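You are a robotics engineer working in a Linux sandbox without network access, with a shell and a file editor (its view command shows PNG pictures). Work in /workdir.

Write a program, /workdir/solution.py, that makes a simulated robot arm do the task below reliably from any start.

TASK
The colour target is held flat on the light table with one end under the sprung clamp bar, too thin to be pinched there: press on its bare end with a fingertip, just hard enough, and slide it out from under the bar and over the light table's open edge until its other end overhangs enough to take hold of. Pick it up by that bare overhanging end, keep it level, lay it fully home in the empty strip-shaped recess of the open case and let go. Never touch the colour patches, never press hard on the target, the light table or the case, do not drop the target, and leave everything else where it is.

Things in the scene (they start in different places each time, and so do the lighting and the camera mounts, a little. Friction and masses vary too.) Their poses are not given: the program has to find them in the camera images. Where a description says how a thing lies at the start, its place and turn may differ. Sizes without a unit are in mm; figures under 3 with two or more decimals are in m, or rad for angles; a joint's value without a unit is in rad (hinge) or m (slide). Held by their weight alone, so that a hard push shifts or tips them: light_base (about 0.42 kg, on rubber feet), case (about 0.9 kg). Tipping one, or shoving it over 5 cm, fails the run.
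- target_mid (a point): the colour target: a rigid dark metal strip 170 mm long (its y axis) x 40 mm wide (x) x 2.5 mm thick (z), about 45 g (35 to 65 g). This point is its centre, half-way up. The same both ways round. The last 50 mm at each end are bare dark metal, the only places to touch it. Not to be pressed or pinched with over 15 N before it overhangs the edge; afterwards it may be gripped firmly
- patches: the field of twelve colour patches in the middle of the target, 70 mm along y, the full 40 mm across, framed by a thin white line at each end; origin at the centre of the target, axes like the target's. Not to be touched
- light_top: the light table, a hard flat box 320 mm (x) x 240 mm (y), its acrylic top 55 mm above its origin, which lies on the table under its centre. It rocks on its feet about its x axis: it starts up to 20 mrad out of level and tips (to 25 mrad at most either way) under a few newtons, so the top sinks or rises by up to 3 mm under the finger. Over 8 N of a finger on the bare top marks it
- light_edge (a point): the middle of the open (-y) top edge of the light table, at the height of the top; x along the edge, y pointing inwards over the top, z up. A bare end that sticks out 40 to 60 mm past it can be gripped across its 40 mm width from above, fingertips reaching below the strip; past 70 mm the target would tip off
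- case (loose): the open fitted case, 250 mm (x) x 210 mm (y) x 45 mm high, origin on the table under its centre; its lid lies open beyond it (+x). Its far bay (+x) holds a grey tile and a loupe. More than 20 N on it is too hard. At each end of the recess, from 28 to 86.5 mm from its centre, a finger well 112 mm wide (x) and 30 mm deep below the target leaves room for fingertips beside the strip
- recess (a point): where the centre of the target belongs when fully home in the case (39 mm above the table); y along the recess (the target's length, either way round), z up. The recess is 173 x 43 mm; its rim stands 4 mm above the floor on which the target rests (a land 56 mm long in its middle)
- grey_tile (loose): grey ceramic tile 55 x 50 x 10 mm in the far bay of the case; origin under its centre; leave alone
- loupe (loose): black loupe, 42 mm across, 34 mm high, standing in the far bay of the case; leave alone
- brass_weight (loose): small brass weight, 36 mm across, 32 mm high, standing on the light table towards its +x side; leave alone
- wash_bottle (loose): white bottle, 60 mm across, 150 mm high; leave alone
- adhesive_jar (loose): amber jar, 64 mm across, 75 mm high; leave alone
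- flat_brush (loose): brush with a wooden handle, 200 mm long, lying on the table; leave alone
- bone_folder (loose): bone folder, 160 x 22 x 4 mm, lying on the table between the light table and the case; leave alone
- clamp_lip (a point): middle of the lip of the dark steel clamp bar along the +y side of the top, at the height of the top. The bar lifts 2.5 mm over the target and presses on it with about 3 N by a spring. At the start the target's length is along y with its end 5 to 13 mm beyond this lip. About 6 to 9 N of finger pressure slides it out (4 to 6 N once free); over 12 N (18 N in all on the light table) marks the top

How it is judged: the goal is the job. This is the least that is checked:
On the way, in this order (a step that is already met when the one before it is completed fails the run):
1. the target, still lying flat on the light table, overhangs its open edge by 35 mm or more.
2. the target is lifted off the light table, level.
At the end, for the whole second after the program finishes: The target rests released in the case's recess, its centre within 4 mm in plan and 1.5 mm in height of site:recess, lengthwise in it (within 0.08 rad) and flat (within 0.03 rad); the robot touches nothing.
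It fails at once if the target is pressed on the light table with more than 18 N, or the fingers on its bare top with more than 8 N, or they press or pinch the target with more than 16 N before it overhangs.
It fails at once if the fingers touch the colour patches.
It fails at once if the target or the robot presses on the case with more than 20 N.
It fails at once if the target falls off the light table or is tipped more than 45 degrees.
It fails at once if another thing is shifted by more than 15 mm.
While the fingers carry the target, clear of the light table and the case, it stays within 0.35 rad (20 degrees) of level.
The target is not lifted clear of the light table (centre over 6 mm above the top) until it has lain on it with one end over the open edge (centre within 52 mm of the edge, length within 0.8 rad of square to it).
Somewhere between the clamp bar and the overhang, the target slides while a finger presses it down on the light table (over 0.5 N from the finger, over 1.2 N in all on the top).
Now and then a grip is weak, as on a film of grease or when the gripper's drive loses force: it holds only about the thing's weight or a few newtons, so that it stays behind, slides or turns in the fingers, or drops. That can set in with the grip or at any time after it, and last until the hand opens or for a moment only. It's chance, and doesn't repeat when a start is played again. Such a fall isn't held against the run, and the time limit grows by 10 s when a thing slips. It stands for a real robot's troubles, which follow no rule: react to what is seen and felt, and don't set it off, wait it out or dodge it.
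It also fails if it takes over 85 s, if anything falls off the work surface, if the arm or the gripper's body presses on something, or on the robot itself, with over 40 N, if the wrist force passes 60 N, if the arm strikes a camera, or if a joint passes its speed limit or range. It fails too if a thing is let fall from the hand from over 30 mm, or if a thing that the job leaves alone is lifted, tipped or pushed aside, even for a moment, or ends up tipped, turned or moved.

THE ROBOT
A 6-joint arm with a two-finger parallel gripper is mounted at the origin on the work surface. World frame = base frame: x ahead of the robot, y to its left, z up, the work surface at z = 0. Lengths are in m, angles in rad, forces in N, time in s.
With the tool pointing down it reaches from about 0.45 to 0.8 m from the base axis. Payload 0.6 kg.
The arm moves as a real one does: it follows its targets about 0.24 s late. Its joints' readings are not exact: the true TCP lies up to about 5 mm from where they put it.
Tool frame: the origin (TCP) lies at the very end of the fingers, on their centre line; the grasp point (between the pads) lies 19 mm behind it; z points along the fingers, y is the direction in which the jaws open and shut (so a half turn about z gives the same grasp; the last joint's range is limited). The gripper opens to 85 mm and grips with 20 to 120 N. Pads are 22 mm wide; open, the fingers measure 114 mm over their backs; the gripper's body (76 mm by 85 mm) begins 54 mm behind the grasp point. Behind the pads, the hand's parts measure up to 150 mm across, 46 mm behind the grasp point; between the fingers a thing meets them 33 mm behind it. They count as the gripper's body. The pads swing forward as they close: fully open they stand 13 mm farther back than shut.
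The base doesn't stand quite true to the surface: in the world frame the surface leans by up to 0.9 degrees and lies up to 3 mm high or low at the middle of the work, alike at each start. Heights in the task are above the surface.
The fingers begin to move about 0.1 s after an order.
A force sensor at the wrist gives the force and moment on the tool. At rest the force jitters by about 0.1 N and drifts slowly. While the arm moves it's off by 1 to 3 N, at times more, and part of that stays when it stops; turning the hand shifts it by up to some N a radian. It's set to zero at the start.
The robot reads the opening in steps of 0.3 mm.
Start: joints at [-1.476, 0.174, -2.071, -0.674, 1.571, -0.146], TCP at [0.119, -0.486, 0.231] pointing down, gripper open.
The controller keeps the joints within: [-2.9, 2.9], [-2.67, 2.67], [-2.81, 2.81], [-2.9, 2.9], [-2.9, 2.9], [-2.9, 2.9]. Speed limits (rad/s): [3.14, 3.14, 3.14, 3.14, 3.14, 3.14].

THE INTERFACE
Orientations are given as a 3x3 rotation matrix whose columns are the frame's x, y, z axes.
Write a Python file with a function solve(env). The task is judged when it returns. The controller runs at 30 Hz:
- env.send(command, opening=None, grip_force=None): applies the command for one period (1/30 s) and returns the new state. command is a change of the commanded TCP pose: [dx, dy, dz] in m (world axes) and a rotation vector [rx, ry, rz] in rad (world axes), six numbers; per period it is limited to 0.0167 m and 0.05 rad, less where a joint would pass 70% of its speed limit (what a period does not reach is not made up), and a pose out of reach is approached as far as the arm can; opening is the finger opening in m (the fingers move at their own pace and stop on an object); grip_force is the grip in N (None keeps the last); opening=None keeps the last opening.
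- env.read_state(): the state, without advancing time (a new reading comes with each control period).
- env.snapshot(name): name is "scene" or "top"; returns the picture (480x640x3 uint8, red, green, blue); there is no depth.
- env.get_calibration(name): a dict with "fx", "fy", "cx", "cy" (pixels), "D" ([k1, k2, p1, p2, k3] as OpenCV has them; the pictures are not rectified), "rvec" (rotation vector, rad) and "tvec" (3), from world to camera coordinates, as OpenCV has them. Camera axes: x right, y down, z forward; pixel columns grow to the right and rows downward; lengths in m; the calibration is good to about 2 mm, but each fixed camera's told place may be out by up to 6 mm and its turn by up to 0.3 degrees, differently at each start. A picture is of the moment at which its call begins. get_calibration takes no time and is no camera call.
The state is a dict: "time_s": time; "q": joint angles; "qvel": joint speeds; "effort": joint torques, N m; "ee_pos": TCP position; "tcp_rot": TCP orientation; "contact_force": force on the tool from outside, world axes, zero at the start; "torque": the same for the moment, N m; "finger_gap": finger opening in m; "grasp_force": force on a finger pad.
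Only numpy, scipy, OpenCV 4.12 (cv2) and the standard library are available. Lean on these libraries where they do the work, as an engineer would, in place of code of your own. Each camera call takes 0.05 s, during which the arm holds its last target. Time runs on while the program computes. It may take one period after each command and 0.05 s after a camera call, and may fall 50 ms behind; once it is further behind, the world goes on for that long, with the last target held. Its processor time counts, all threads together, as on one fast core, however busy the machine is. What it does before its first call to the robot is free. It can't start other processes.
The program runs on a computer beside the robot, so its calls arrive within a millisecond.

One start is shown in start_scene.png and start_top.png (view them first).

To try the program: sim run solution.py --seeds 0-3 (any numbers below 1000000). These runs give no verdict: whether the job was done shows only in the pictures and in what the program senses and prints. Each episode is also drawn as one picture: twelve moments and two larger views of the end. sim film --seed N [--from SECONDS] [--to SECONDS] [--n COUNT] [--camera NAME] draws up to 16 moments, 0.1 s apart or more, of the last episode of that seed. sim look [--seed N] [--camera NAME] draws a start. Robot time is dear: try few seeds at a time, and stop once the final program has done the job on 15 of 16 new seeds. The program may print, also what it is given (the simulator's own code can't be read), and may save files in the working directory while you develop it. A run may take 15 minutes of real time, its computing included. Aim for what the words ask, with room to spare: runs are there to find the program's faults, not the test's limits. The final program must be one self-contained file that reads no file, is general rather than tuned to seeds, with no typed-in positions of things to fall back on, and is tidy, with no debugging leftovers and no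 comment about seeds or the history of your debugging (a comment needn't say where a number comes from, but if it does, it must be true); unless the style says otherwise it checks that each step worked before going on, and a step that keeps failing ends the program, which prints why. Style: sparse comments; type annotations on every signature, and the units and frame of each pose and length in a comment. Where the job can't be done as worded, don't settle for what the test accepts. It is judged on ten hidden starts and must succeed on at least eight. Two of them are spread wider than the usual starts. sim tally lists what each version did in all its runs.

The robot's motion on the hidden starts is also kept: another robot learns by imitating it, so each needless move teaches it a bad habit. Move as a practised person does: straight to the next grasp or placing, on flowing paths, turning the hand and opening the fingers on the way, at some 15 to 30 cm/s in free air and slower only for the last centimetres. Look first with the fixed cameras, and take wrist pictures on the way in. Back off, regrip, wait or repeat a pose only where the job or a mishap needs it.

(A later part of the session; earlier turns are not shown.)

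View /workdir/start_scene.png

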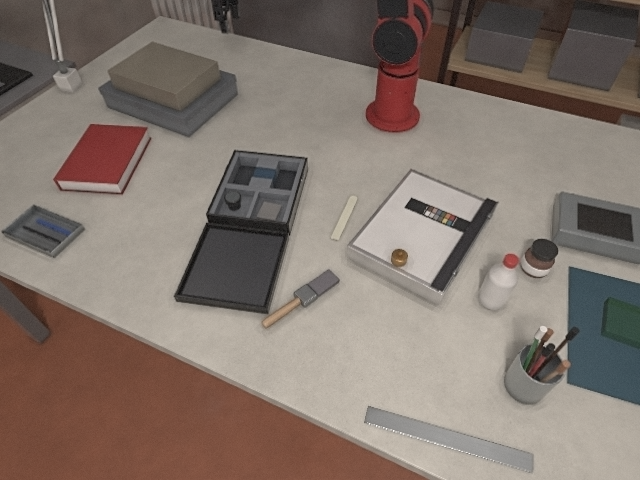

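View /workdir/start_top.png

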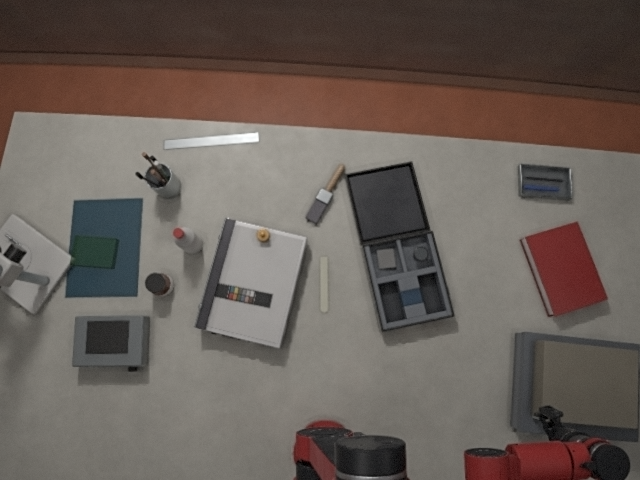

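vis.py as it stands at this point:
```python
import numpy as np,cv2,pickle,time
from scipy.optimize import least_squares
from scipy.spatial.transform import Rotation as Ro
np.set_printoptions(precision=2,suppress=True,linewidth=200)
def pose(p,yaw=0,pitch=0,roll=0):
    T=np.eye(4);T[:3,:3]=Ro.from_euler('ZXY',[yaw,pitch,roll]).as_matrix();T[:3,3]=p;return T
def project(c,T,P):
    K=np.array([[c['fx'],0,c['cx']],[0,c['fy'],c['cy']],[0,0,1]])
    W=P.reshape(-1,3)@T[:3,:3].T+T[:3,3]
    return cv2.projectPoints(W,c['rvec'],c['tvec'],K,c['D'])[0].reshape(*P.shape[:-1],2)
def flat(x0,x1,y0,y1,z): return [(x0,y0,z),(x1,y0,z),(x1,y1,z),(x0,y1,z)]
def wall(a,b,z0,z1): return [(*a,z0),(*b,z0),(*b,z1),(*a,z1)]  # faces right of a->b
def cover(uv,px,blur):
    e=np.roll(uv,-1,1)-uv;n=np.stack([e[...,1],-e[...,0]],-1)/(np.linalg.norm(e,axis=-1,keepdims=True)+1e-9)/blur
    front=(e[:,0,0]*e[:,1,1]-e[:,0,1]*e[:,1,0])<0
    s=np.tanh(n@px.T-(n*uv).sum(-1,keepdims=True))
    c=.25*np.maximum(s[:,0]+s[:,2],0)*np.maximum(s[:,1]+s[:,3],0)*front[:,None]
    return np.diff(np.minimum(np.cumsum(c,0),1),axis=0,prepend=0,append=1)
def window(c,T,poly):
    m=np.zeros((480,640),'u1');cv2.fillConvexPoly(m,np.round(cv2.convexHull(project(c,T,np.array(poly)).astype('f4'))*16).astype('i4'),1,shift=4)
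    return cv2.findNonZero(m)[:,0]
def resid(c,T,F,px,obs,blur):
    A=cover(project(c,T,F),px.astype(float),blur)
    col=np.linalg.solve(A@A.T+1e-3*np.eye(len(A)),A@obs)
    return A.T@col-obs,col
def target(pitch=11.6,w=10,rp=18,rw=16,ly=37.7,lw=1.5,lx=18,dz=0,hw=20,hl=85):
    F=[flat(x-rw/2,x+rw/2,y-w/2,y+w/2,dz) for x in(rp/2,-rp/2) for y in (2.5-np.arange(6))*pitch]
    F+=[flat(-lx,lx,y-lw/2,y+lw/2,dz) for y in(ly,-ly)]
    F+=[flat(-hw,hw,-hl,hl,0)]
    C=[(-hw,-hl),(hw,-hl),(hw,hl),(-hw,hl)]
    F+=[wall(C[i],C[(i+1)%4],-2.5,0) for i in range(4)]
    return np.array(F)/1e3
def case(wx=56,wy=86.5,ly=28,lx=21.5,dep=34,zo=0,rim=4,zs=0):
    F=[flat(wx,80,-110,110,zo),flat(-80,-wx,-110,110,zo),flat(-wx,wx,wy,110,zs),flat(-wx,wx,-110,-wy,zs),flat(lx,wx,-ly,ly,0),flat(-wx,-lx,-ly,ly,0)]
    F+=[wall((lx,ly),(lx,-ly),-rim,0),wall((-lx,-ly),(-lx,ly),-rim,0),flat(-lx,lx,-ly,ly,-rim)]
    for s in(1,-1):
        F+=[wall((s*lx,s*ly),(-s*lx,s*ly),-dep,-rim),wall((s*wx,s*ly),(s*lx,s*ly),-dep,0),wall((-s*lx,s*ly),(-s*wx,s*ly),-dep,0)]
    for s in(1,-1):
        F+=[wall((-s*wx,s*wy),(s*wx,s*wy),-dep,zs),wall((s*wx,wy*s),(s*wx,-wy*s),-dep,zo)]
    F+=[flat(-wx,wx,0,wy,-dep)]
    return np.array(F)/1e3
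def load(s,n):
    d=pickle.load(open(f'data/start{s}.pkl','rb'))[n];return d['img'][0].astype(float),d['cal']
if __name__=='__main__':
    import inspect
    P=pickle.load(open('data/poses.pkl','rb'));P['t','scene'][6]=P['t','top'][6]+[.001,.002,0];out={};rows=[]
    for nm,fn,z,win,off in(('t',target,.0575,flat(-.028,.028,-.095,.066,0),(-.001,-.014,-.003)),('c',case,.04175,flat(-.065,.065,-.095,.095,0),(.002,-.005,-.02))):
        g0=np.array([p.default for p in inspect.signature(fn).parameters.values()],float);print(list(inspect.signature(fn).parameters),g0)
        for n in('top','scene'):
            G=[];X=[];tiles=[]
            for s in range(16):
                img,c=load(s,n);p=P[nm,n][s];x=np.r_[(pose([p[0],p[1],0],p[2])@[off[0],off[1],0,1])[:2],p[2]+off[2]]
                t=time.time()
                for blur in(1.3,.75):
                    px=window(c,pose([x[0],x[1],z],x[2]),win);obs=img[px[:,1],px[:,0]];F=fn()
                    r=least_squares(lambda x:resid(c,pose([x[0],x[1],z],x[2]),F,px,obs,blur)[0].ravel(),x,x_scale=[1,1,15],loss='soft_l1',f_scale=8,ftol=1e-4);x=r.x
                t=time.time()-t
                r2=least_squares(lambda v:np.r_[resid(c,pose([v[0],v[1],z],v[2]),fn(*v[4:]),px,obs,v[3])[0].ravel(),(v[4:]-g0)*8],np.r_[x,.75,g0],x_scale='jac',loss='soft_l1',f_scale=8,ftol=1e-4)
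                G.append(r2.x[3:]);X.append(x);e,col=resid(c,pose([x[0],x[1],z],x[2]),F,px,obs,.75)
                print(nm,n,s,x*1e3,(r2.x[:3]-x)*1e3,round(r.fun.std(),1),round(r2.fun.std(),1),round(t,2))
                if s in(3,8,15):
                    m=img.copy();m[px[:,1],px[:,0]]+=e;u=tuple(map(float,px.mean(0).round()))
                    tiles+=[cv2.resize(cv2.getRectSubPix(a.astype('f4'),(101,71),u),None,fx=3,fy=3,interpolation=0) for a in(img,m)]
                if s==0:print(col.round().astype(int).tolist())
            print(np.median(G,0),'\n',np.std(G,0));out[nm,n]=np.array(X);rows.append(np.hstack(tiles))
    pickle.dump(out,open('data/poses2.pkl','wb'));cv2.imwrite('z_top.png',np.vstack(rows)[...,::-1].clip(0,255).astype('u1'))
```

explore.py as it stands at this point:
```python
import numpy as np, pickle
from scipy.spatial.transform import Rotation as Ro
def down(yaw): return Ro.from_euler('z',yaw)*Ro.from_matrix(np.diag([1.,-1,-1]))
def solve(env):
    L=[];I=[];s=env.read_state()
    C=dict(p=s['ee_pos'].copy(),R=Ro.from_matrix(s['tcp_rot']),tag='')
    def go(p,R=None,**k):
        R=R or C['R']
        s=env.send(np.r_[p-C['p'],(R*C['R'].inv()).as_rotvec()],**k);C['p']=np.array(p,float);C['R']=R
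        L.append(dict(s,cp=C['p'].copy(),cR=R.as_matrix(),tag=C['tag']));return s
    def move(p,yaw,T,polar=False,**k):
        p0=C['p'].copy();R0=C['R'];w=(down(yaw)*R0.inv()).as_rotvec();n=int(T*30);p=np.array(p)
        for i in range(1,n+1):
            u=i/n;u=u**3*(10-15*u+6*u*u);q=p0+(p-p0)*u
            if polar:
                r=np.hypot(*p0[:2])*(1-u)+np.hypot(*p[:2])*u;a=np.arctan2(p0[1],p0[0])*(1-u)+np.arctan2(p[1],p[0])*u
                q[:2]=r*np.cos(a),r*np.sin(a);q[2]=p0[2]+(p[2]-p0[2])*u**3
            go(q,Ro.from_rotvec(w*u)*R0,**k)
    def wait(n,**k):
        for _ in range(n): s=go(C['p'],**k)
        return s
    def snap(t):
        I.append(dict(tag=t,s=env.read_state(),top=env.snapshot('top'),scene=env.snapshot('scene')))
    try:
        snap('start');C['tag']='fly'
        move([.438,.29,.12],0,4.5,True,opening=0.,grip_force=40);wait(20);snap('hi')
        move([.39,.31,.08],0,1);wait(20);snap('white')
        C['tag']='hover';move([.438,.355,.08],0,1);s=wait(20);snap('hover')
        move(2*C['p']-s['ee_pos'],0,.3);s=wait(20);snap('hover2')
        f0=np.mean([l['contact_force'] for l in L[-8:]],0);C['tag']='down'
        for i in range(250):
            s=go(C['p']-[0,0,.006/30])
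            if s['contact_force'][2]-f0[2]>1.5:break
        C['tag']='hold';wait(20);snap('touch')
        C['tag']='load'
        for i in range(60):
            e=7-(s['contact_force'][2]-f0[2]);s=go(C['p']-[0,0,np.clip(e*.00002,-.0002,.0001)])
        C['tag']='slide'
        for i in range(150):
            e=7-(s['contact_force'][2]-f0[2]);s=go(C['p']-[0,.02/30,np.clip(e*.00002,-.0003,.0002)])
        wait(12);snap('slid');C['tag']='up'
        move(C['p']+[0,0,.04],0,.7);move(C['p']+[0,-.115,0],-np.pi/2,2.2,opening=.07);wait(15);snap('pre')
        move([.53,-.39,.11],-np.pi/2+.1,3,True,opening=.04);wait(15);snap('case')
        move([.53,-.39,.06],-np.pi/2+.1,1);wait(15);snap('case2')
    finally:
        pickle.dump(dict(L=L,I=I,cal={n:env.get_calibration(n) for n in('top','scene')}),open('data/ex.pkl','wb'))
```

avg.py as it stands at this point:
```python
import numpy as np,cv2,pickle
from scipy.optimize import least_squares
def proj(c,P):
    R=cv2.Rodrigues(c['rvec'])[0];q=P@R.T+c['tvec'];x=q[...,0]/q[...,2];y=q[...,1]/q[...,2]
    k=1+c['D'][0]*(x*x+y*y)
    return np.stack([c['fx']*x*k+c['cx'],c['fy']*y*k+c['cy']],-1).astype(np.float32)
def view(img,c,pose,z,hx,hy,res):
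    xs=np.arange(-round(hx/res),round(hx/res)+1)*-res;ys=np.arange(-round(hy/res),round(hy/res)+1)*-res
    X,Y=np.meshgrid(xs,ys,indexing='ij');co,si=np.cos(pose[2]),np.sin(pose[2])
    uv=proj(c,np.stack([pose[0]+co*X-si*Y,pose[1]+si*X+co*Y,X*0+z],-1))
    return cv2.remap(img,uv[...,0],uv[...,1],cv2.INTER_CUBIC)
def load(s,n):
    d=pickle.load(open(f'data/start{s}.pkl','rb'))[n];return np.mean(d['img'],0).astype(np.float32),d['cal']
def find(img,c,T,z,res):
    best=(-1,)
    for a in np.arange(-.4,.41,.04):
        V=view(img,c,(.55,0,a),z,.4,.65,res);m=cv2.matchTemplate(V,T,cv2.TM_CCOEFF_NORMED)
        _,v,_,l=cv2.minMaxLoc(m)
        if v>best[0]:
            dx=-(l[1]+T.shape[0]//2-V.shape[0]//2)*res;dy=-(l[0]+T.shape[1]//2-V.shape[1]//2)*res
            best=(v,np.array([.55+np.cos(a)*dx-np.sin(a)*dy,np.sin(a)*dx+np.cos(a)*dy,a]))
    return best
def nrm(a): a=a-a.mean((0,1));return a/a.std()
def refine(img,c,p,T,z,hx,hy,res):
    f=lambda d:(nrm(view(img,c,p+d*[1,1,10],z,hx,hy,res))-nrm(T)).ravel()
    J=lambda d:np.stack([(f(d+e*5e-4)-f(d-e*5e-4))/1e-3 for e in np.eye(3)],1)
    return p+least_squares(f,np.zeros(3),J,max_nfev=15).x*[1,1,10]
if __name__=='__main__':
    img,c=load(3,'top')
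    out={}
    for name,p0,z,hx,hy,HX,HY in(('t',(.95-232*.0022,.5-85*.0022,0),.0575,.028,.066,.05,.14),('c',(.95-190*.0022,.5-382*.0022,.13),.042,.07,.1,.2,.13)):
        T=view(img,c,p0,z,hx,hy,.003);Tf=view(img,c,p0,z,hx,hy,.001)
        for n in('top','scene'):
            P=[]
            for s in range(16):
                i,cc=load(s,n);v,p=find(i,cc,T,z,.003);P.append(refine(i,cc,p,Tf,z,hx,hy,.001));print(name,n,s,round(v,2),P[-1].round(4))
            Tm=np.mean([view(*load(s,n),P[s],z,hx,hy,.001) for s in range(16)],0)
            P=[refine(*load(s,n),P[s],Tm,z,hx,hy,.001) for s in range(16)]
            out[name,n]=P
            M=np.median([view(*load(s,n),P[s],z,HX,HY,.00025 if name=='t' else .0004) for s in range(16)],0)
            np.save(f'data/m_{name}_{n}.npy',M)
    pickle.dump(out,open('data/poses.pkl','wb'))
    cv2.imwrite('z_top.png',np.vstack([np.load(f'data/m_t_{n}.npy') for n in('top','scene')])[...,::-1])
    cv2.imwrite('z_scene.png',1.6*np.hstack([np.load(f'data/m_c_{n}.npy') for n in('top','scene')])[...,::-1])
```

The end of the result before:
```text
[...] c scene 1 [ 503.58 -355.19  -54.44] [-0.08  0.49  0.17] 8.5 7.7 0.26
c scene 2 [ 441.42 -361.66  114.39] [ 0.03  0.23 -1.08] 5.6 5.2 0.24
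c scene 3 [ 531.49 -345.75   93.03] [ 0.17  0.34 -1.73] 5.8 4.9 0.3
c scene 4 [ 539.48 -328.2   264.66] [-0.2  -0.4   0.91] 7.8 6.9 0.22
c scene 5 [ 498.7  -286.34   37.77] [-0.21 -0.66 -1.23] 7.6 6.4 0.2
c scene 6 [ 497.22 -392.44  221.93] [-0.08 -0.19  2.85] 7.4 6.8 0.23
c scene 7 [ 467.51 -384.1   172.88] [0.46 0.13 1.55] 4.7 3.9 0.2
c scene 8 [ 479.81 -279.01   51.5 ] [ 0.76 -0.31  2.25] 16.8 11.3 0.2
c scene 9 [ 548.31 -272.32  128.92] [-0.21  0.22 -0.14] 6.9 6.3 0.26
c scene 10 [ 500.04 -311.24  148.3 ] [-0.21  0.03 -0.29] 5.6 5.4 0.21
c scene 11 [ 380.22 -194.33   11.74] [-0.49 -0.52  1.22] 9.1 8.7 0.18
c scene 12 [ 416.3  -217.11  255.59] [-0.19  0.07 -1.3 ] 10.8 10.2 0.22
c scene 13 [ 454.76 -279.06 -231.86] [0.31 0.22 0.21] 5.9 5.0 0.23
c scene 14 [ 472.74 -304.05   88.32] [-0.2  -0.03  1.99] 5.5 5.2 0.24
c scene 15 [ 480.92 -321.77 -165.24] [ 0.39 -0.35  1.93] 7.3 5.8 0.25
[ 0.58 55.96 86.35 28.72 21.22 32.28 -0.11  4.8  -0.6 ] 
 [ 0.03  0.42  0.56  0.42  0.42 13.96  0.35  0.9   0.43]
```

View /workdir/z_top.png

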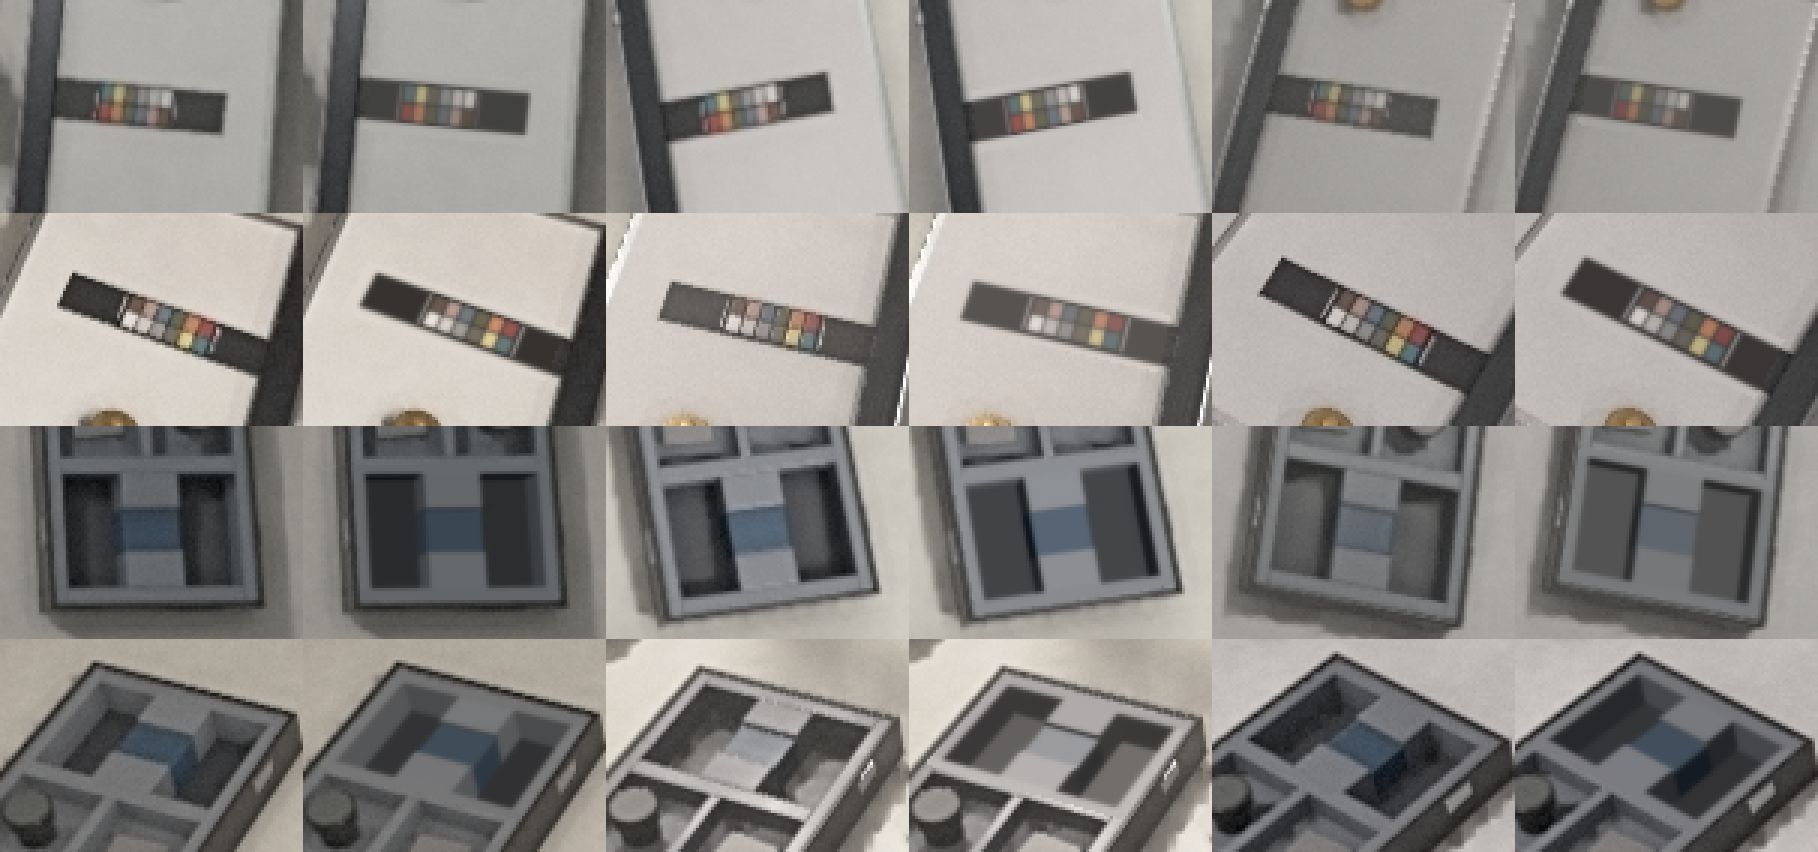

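```bash
cd /workdir; cat > lip.py <<'E'
from avg import *
P=pickle.load(open('data/poses2.pkl','rb'))
rows=[]
for n in('top','scene'):
  M=[]
  for s in range(16):
    V=view(*load(s,n),P['t',n][s],.055,.06,.16,.00025).mean(2)
    e=[]
    for sl in(slice(10,120),slice(-120,-10)):
        g=np.gradient(V[sl].mean(0));e.append(160-.25*(260+g[260:400].argmax()))
    print(n,s,e);sh=np.mean(e)
    M.append(np.roll(V[np.r_[10:120,-120:-10]].mean(0),int(round((sh-76)*4))));rows.append(np.tile(M[-1],(20,1)))
  m=np.median(M,0);g=np.gradient(m)
  from scipy.signal import find_peaks
  print([(84-.25*i,round(float(g[i]),2)) for i in find_peaks(abs(g),height=.25,distance=6)[0]])
cv2.imwrite('z_top.png',np.vstack(rows).astype('u1'))
E
python3 lip.py
python3 - <<'E'
import re
s=open('/workdir/explore.py').read()
a=s.index("        snap('start')");b=s.index("    finally")
s=s[:a]+'''        snap('start');C['tag']='fly';C['p']=np.array([.119,-.486,.231]);C['R']=down(np.arctan2(s['tcp_rot'][1,0],s['tcp_rot'][0,0]))
        seed=[k for k in range(16) if abs(pickle.load(open(f'data/start{k}.pkl','rb'))['top']['cal']['tvec'][0]-env.get_calibration('top')['tvec'][0])<1e-7][0]
        x,y,a=pickle.load(open('data/poses2.pkl','rb'))['t','scene'][seed];c=np.array([x,y,.0575]);u=np.array([-np.sin(a),np.cos(a),0])
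        move(c-.04*u+[0,0,.08],a-np.pi/2,4,True,opening=0.,grip_force=40)
        for i in range(20):
            go(C['p']+u*.003-[0,0,.0012])
            if i in(15,):I.append(dict(tag='moving',s=env.read_state(),scene=env.snapshot('scene')))
        wait(15);snap('still')
'''+s[b:].replace("'data/ex.pkl'","f'data/hand{seed}.pkl'")
open('/workdir/explore2.py','w').write(s)
E
sim run explore2.py --seeds 1,2,4,6,9,11 | grep -v drawn
cat > show2.py <<'E'
from vis import *
import glob
T=[]
for f in sorted(glob.glob('data/hand*.pkl')):
    d=pickle.load(open(f,'rb'))
    for im in d['I'][1:]:
        uv=project(d['cal']['scene'],np.eye(4),im['s']['ee_pos'][None])[0]
        t=cv2.resize(cv2.getRectSubPix(im['scene'],(70,80),(float(uv[0]),float(uv[1])-15)),None,fx=6,fy=6,interpolation=cv2.INTER_CUBIC)
        t=(255*(t/255.)**.7).astype('u1');cv2.circle(t,(210,330),3,(0,255,0),-1);cv2.putText(t,f[5:]+im['tag'],(5,20),0,.7,(255,255,0),2);T.append(t)
cv2.imwrite('z_scene.png',np.vstack([np.hstack(T[i*4:i*4+4]) for i in range(3)])[...,::-1])
E
python3 show2.py
```

View /workdir/z_scene.png

```text
top 0 [np.float64(69.0), np.float64(73.25)]
top 1 [np.float64(75.75), np.float64(71.25)]
top 2 [np.float64(76.0), np.float64(77.25)]
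top 3 [np.float64(79.75), np.float64(75.75)]
top 4 [np.float64(76.25), np.float64(77.75)]
top 5 [np.float64(70.5), np.float64(71.0)]
top 6 [np.float64(73.25), np.float64(70.5)]
top 7 [np.float64(73.5), np.float64(73.0)]
top 8 [np.float64(75.5), np.float64(75.0)]
top 9 [np.float64(69.5), np.float64(70.0)]
top 10 [np.float64(67.5), np.float64(73.75)]
top 11 [np.float64(76.25), np.float64(76.25)]
top 12 [np.float64(77.25), np.float64(81.5)]
top 13 [np.float64(76.5), np.float64(82.0)]
top 14 [np.float64(73.75), np.float64(74.5)]
top 15 [np.float64(74.5), np.float64(80.5)]
[(np.float64(83.75), 1.69), (np.float64(80.5), -1.98), (np.float64(74.25), 0.63), (np.float64(68.75), -0.88), (np.float64(66.25), -0.65), (np.float64(64.25), -0.45), (np.float64(55.5), -0.3), (np.float64(41.5), 0.58), (np.float64(36.5), 0.47), (np.float64(34.75), -1.09), (np.float64(32.75), -1.9), (np.float64(31.25), -2.51), (np.float64(28.75), -4.16), (np.float64(26.75), -2.61), (np.float64(21.75), 0.28), (np.float64(3.75), 1.92), (np.float64(1.5), 4.18), (np.float64(-1.0), 3.52), (np.float64(-6.5), 0.62), (np.float64(-195.75), -0.59), (np.float64(-199.5), -0.5), (np.float64(-203.0), -0.76), (np.float64(-206.25), -1.51), (np.float64(-208.25), -2.07), (np.float64(-210.5), -1.53), (np.float64(-212.25), -1.09), (np.float64(-215.0), -0.44), (np.float64(-230.75), 9.27), (np.float64(-233.5), 1.97)]
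scene 0 [np.float64(68.0), np.float64(72.5)]
scene 1 [np.float64(77.75), np.float64(72.0)]
scene 2 [np.float64(74.0), np.float64(75.25)]
scene 3 [np.float64(78.5), np.float64(72.75)]
scene 4 [np.float64(76.5), np.float64(77.0)]
scene 5 [np.float64(71.5), np.float64(68.75)]
scene 6 [np.float64(75.5), np.float64(70.0)]
scene 7 [np.float64(73.5), np.float64(70.5)]
scene 8 [np.float64(74.5), np.float64(74.75)]
scene 9 [np.float64(69.0), np.float64(70.0)]
scene 10 [np.float64(69.25), np.float64(73.5)]
scene 11 [np.float64(77.75), np.float64(77.5)]
scene 12 [np.float64(75.75), np.float64(78.5)]
scene 13 [np.float64(75.0), np.float64(78.0)]
scene 14 [np.float64(68.75), np.float64(70.0)]
scene 15 [np.float64(72.5), np.float64(77.0)]
[(np.float64(83.0), -1.6), (np.float64(75.0), -0.78), (np.float64(70.75), -1.47), (np.float64(68.0), -1.27), (np.float64(65.25), 0.52), (np.float64(60.25), 2.41), (np.float64(56.5), -0.49), (np.float64(54.5), -0.5), (np.float64(48.5), 0.43), (np.float64(45.0), -0.79), (np.float64(38.25), -0.63), (np.float64(36.5), 0.8), (np.float64(33.5), -6.88), (np.float64(30.5), -3.19), (np.float64(26.5), -7.99), (np.float64(24.5), -1.82), (np.float64(21.75), 0.73), (np.float64(7.75), -0.3), (np.float64(5.5), -0.84), (np.float64(3.75), 1.85), (np.float64(1.5), 6.45), (np.float64(-0.75), 5.63), (np.float64(-4.0), 1.78), (np.float64(-5.75), 1.52), (np.float64(-7.5), 0.29), (np.float64(-9.5), 0.25), (np.float64(-16.75), 0.41), (np.float64(-194.5), 0.32), (np.float64(-197.25), -1.71), (np.float64(-199.5), -3.35), (np.float64(-202.0), -2.91), (np.float64(-203.75), -1.34), (np.float64(-206.75), 0.64), (np.float64(-209.75), 2.6), (np.float64(-211.75), 1.44), (np.float64(-216.0), 0.92), (np.float64(-223.75), 0.99), (np.float64(-230.25), 2.12), (np.float64(-233.0), 1.35), (np.float64(-234.75), -1.65)]
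seed 1: ran (6.72 s)
  peaks (forces smoothed over 0.04 s; joint_speed as a share of its limit): {'wrist_N': 0.56, 'joint_speed': 0.25}
seed 2: ran (6.72 s)
  peaks (forces smoothed over 0.04 s; joint_speed as a share of its limit): {'wrist_N': 0.53, 'joint_speed': 0.28}
seed 4: ran (6.72 s)
  peaks (forces smoothed over 0.04 s; joint_speed as a share of its limit): {'wrist_N': 0.5, 'joint_speed': 0.32}
seed 6: ran (6.72 s)
  peaks (forces smoothed over 0.04 s; joint_speed as a share of its limit): {'wrist_N': 0.49, 'joint_speed': 0.25}
seed 9: ran (6.72 s)
  peaks (forces smoothed over 0.04 s; joint_speed as a share of its limit): {'wrist_N': 0.57, 'joint_speed': 0.29}
seed 11: ran (6.72 s)
  peaks (forces smoothed over 0.04 s; joint_speed as a share of its limit): {'wrist_N': 0.52, 'joint_speed': 0.33}
6 run
```

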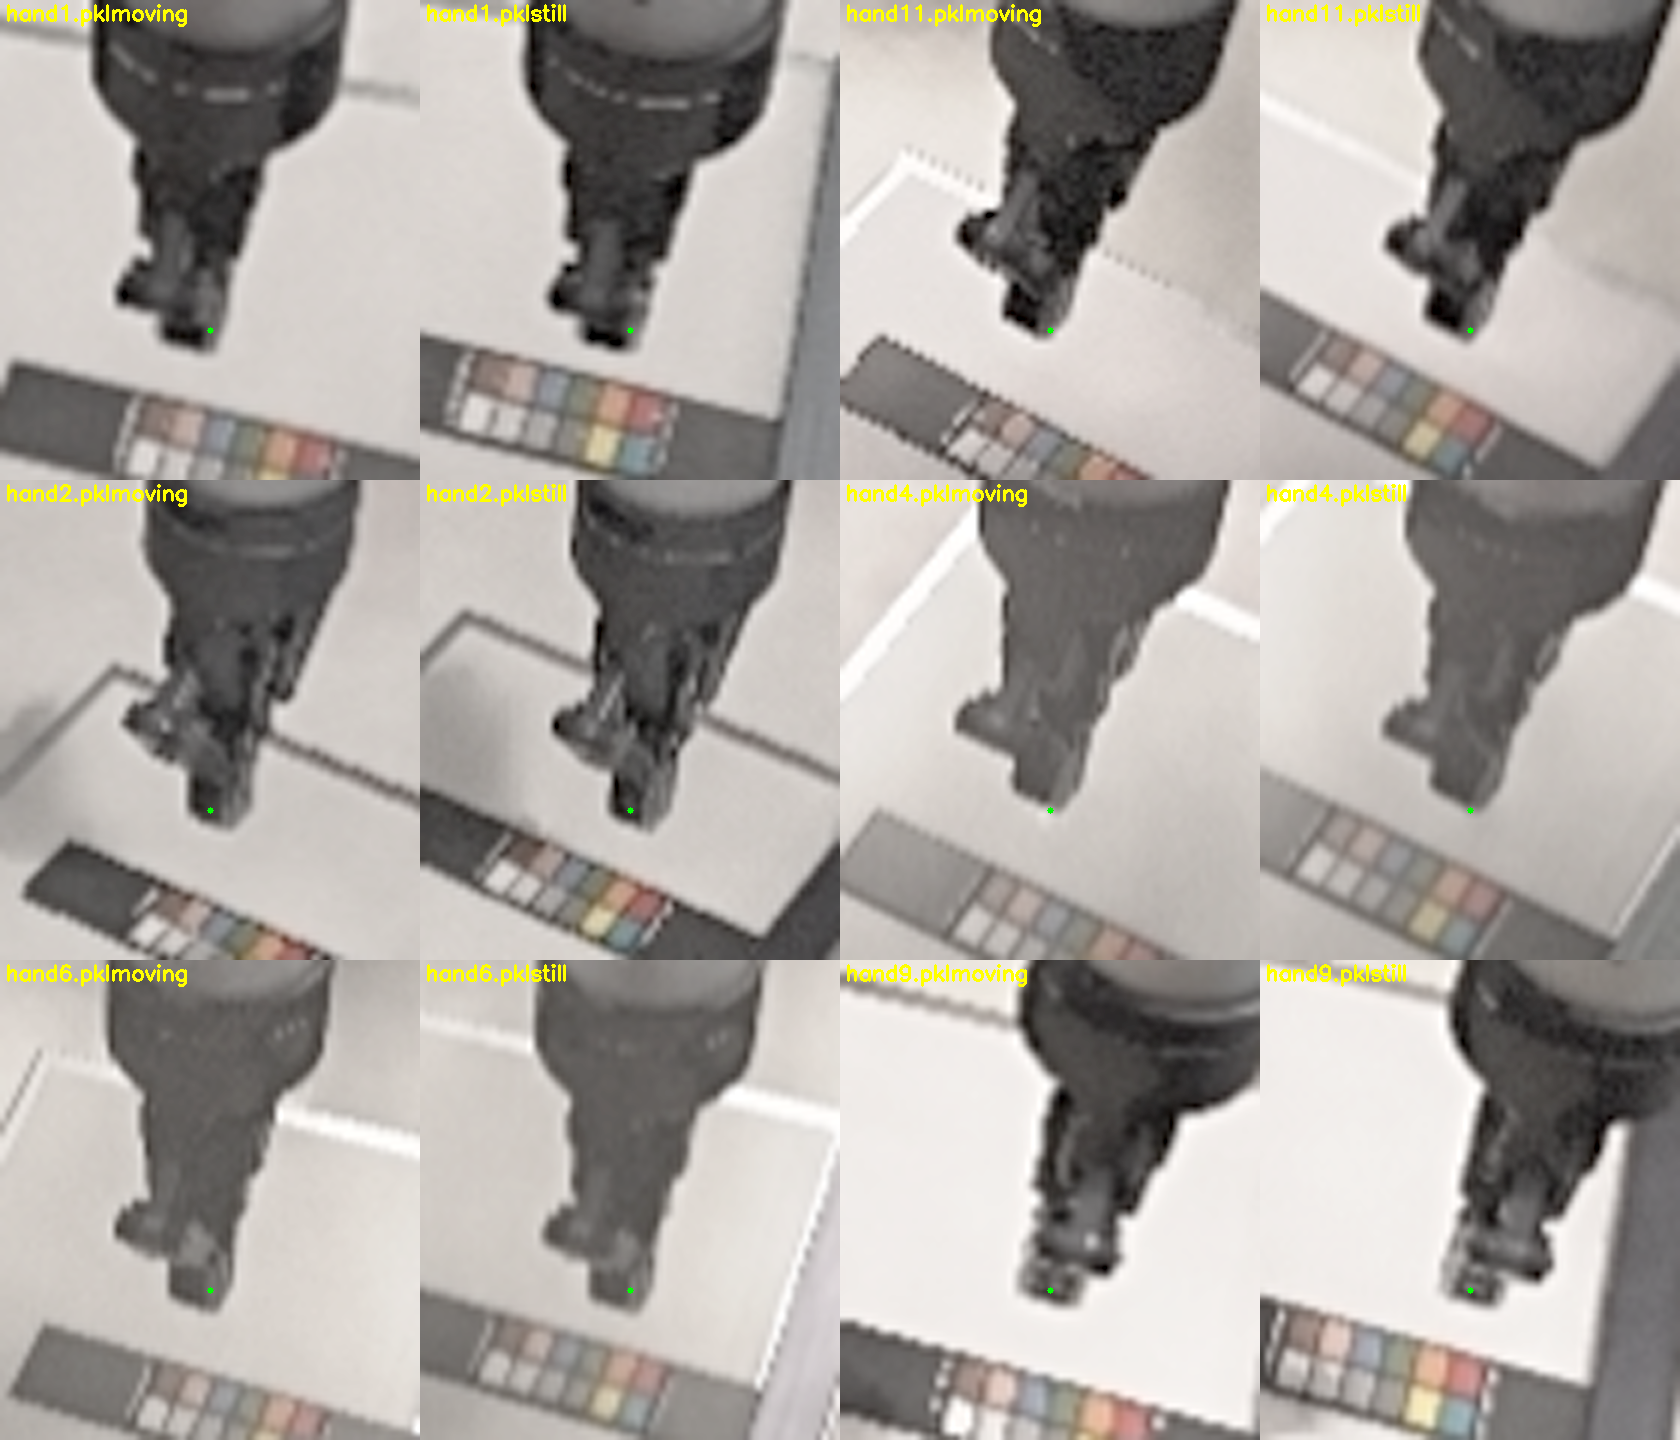

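```bash
cd /workdir; cat > hand.py <<'E'
from vis import *
import glob
def prism(prof,w):
    a=[(w,y,-h) for y,h in prof];b=[(-w,y,-h) for y,h in prof]
    return [a[::-1],b]+[[a[i],a[(i+1)%4],b[(i+1)%4],b[i]] for i in range(4)]
def hand(g):
    a0,a1,w0,cy0,ch0,cy1,ch1,w1,ky,kh,kr,w2,iy,ih,w3,jy,jh=g
    F=prism([(-a0,0),(a0,0),(a1,45),(-a1,45)],w0)
    F+=prism([(-cy0,ch0),(cy0,ch0),(cy1,ch1),(-cy1,ch1)],w1)
    for s in(1,-1):F+=prism([(s*ky-kr,kh-kr),(s*ky+kr,kh-kr),(s*ky+kr,kh+kr),(s*ky-kr,kh+kr)],w2)
    F+=prism([(-iy,ih),(iy,ih),(jy,jh),(-jy,jh)],w3)
    return np.array(F)/1e3
g0=np.array([10,14,11,30,35,62,80,8,58,80,6,17,28,45,19,20,110.])
D=[]
for e,f in enumerate(sorted(glob.glob('data/hand*.pkl'))+['data/ex.pkl']):
    d=pickle.load(open(f,'rb'))
    for im in d['I'][1:3]:
        T=np.eye(4);T[:3,:3]=im['s']['tcp_rot'];T[:3,3]=im['s']['ee_pos'];c=d['cal']['scene']
        px=window(c,T,[(x,y,z) for x in(-.035,.035) for y,z in((-.02,.012),(.02,.012),(-.02,-.04),(.02,-.04))]) if e<6 else window(c,T,[(0,y,z) for y,z in((-.03,.025),(.03,.025),(-.075,-.07),(.075,-.07))])
        D.append((c,T,px,im['scene'][px[:,1],px[:,0]].astype(float),d['I'][0]['scene'][px[:,1],px[:,0]].astype(float),im['scene']))
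def res(k,F,o,blur):
    c,T,px,obs,bg,_=D[k];T=T.copy();T[:2,3]+=o/1e3
    W=cover(project(c,T,F),px.astype(float),blur);A=np.vstack([1-W[-1],W[-1],W[-1]*bg.mean(1)/100])
    return A.T@np.linalg.lstsq(A.T,obs.mean(1),rcond=None)[0]-obs.mean(1)
O=np.zeros((len(D),2));g=g0
for it in range(5):
    for k in range(len(D)):
        for b in((3,1.5) if it==0 else(.7,)):O[k]=least_squares(lambda o:res(k,hand(g),o,b),O[k],loss='soft_l1',f_scale=15).x
    r=least_squares(lambda g:np.concatenate([res(k,hand(g),O[k],.7) for k in range(len(D))]+[(g-g0)*10]),g,loss='soft_l1',f_scale=25,max_nfev=12);g=r.x
    print(g,r.fun.std());print(O.T)
Ts=[]
for k in range(len(D)):
    px,img=D[k][2],D[k][5].mean(2);m=img.copy();m[px[:,1],px[:,0]]+=res(k,hand(g),O[k],.7);u=tuple(map(float,px.mean(0).round()))
    Ts.append(np.hstack([cv2.resize(cv2.getRectSubPix(a.astype('f4'),(71,51),u),None,fx=5,fy=5,interpolation=0) for a in(img,m)]))
cv2.imwrite('z_top.png',np.vstack([np.hstack(Ts[i:i+2]) for i in range(0,14,2)]).clip(0,255).astype('u1'))
E
OPENBLAS_NUM_THREADS=1 python3 hand.py
```

View /workdir/z_top.png

```text
[ 16.43   4.93   9.69  30.77  35.5   55.91  68.65   8.95  57.07  77.8    5.06  11.38   9.47  41.47  16.31  34.81 109.25] 25.553235424244257
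[[ -6.28  -6.87 -13.17 -13.77 -10.59  -9.53 -18.87 -18.31  -6.48  -5.58 -11.55 -12.13  -2.45   0.43]
 [ -8.15  -8.5  -10.71 -10.15  -0.86   0.96  -7.9   -5.7   -8.38  -5.27  -1.49   0.4   -3.62  -5.87]]
[ 16.19   5.13   9.31  30.38  35.26  56.5   69.36   9.38  57.24  78.17   5.06  11.34  13.44  47.01  16.33  31.94 109.7 ] 23.689933364030715
[[ -6.02  -5.93 -12.89 -12.5   -9.99  -9.59 -18.27 -18.06  -6.32  -5.94 -11.35 -11.84  -2.67  -1.3 ]
 [ -8.71  -8.18  -9.06  -7.79  -0.06   0.87  -6.91  -5.9   -6.92  -6.35  -1.05   0.04  -3.82  -4.87]]
[ 15.98   5.86   9.07  30.3   35.22  56.64  69.56   9.8   57.79  79.13   5.06  11.43  15.4   49.93  16.31  31.52 109.73] 23.243703292723595
[[ -5.85  -5.67 -12.5  -12.15  -9.71  -9.34 -18.07 -17.8   -6.12  -5.77 -11.04 -11.05  -3.02  -1.8 ]
 [ -8.54  -7.96  -8.53  -7.28   0.42   1.37  -6.37  -5.43  -6.44  -5.95  -1.08  -0.12  -3.82  -4.72]]
[ 15.81   6.39   8.96  30.02  35.05  57.32  70.08   9.99  58.1   79.78   5.    11.57  17.03  52.28  16.28  31.13 109.78] 22.972184385908275
[[ -5.62  -5.48 -12.22 -11.87  -9.47  -9.08 -17.8  -17.49  -5.9   -5.56 -10.82 -10.69  -3.35  -2.18]
 [ -8.27  -7.78  -8.16  -6.94   0.68   1.68  -5.97  -5.18  -6.05  -5.57  -1.12  -0.25  -3.85  -4.67]]
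[ 15.65   7.58   8.88  29.97  35.02  58.35  71.14  10.07  59.13  81.2    4.88  11.48  18.49  54.39  16.25  30.52 109.87] 22.813993971373
[[ -5.48  -5.33 -11.96 -11.65  -9.25  -8.86 -17.55 -17.22  -5.78  -5.46 -10.59 -10.44  -3.58  -2.43]
 [ -8.07  -7.66  -7.91  -6.68   0.88   1.91  -5.71  -4.96  -5.79  -5.32  -1.2   -0.32  -3.87  -4.64]]
```

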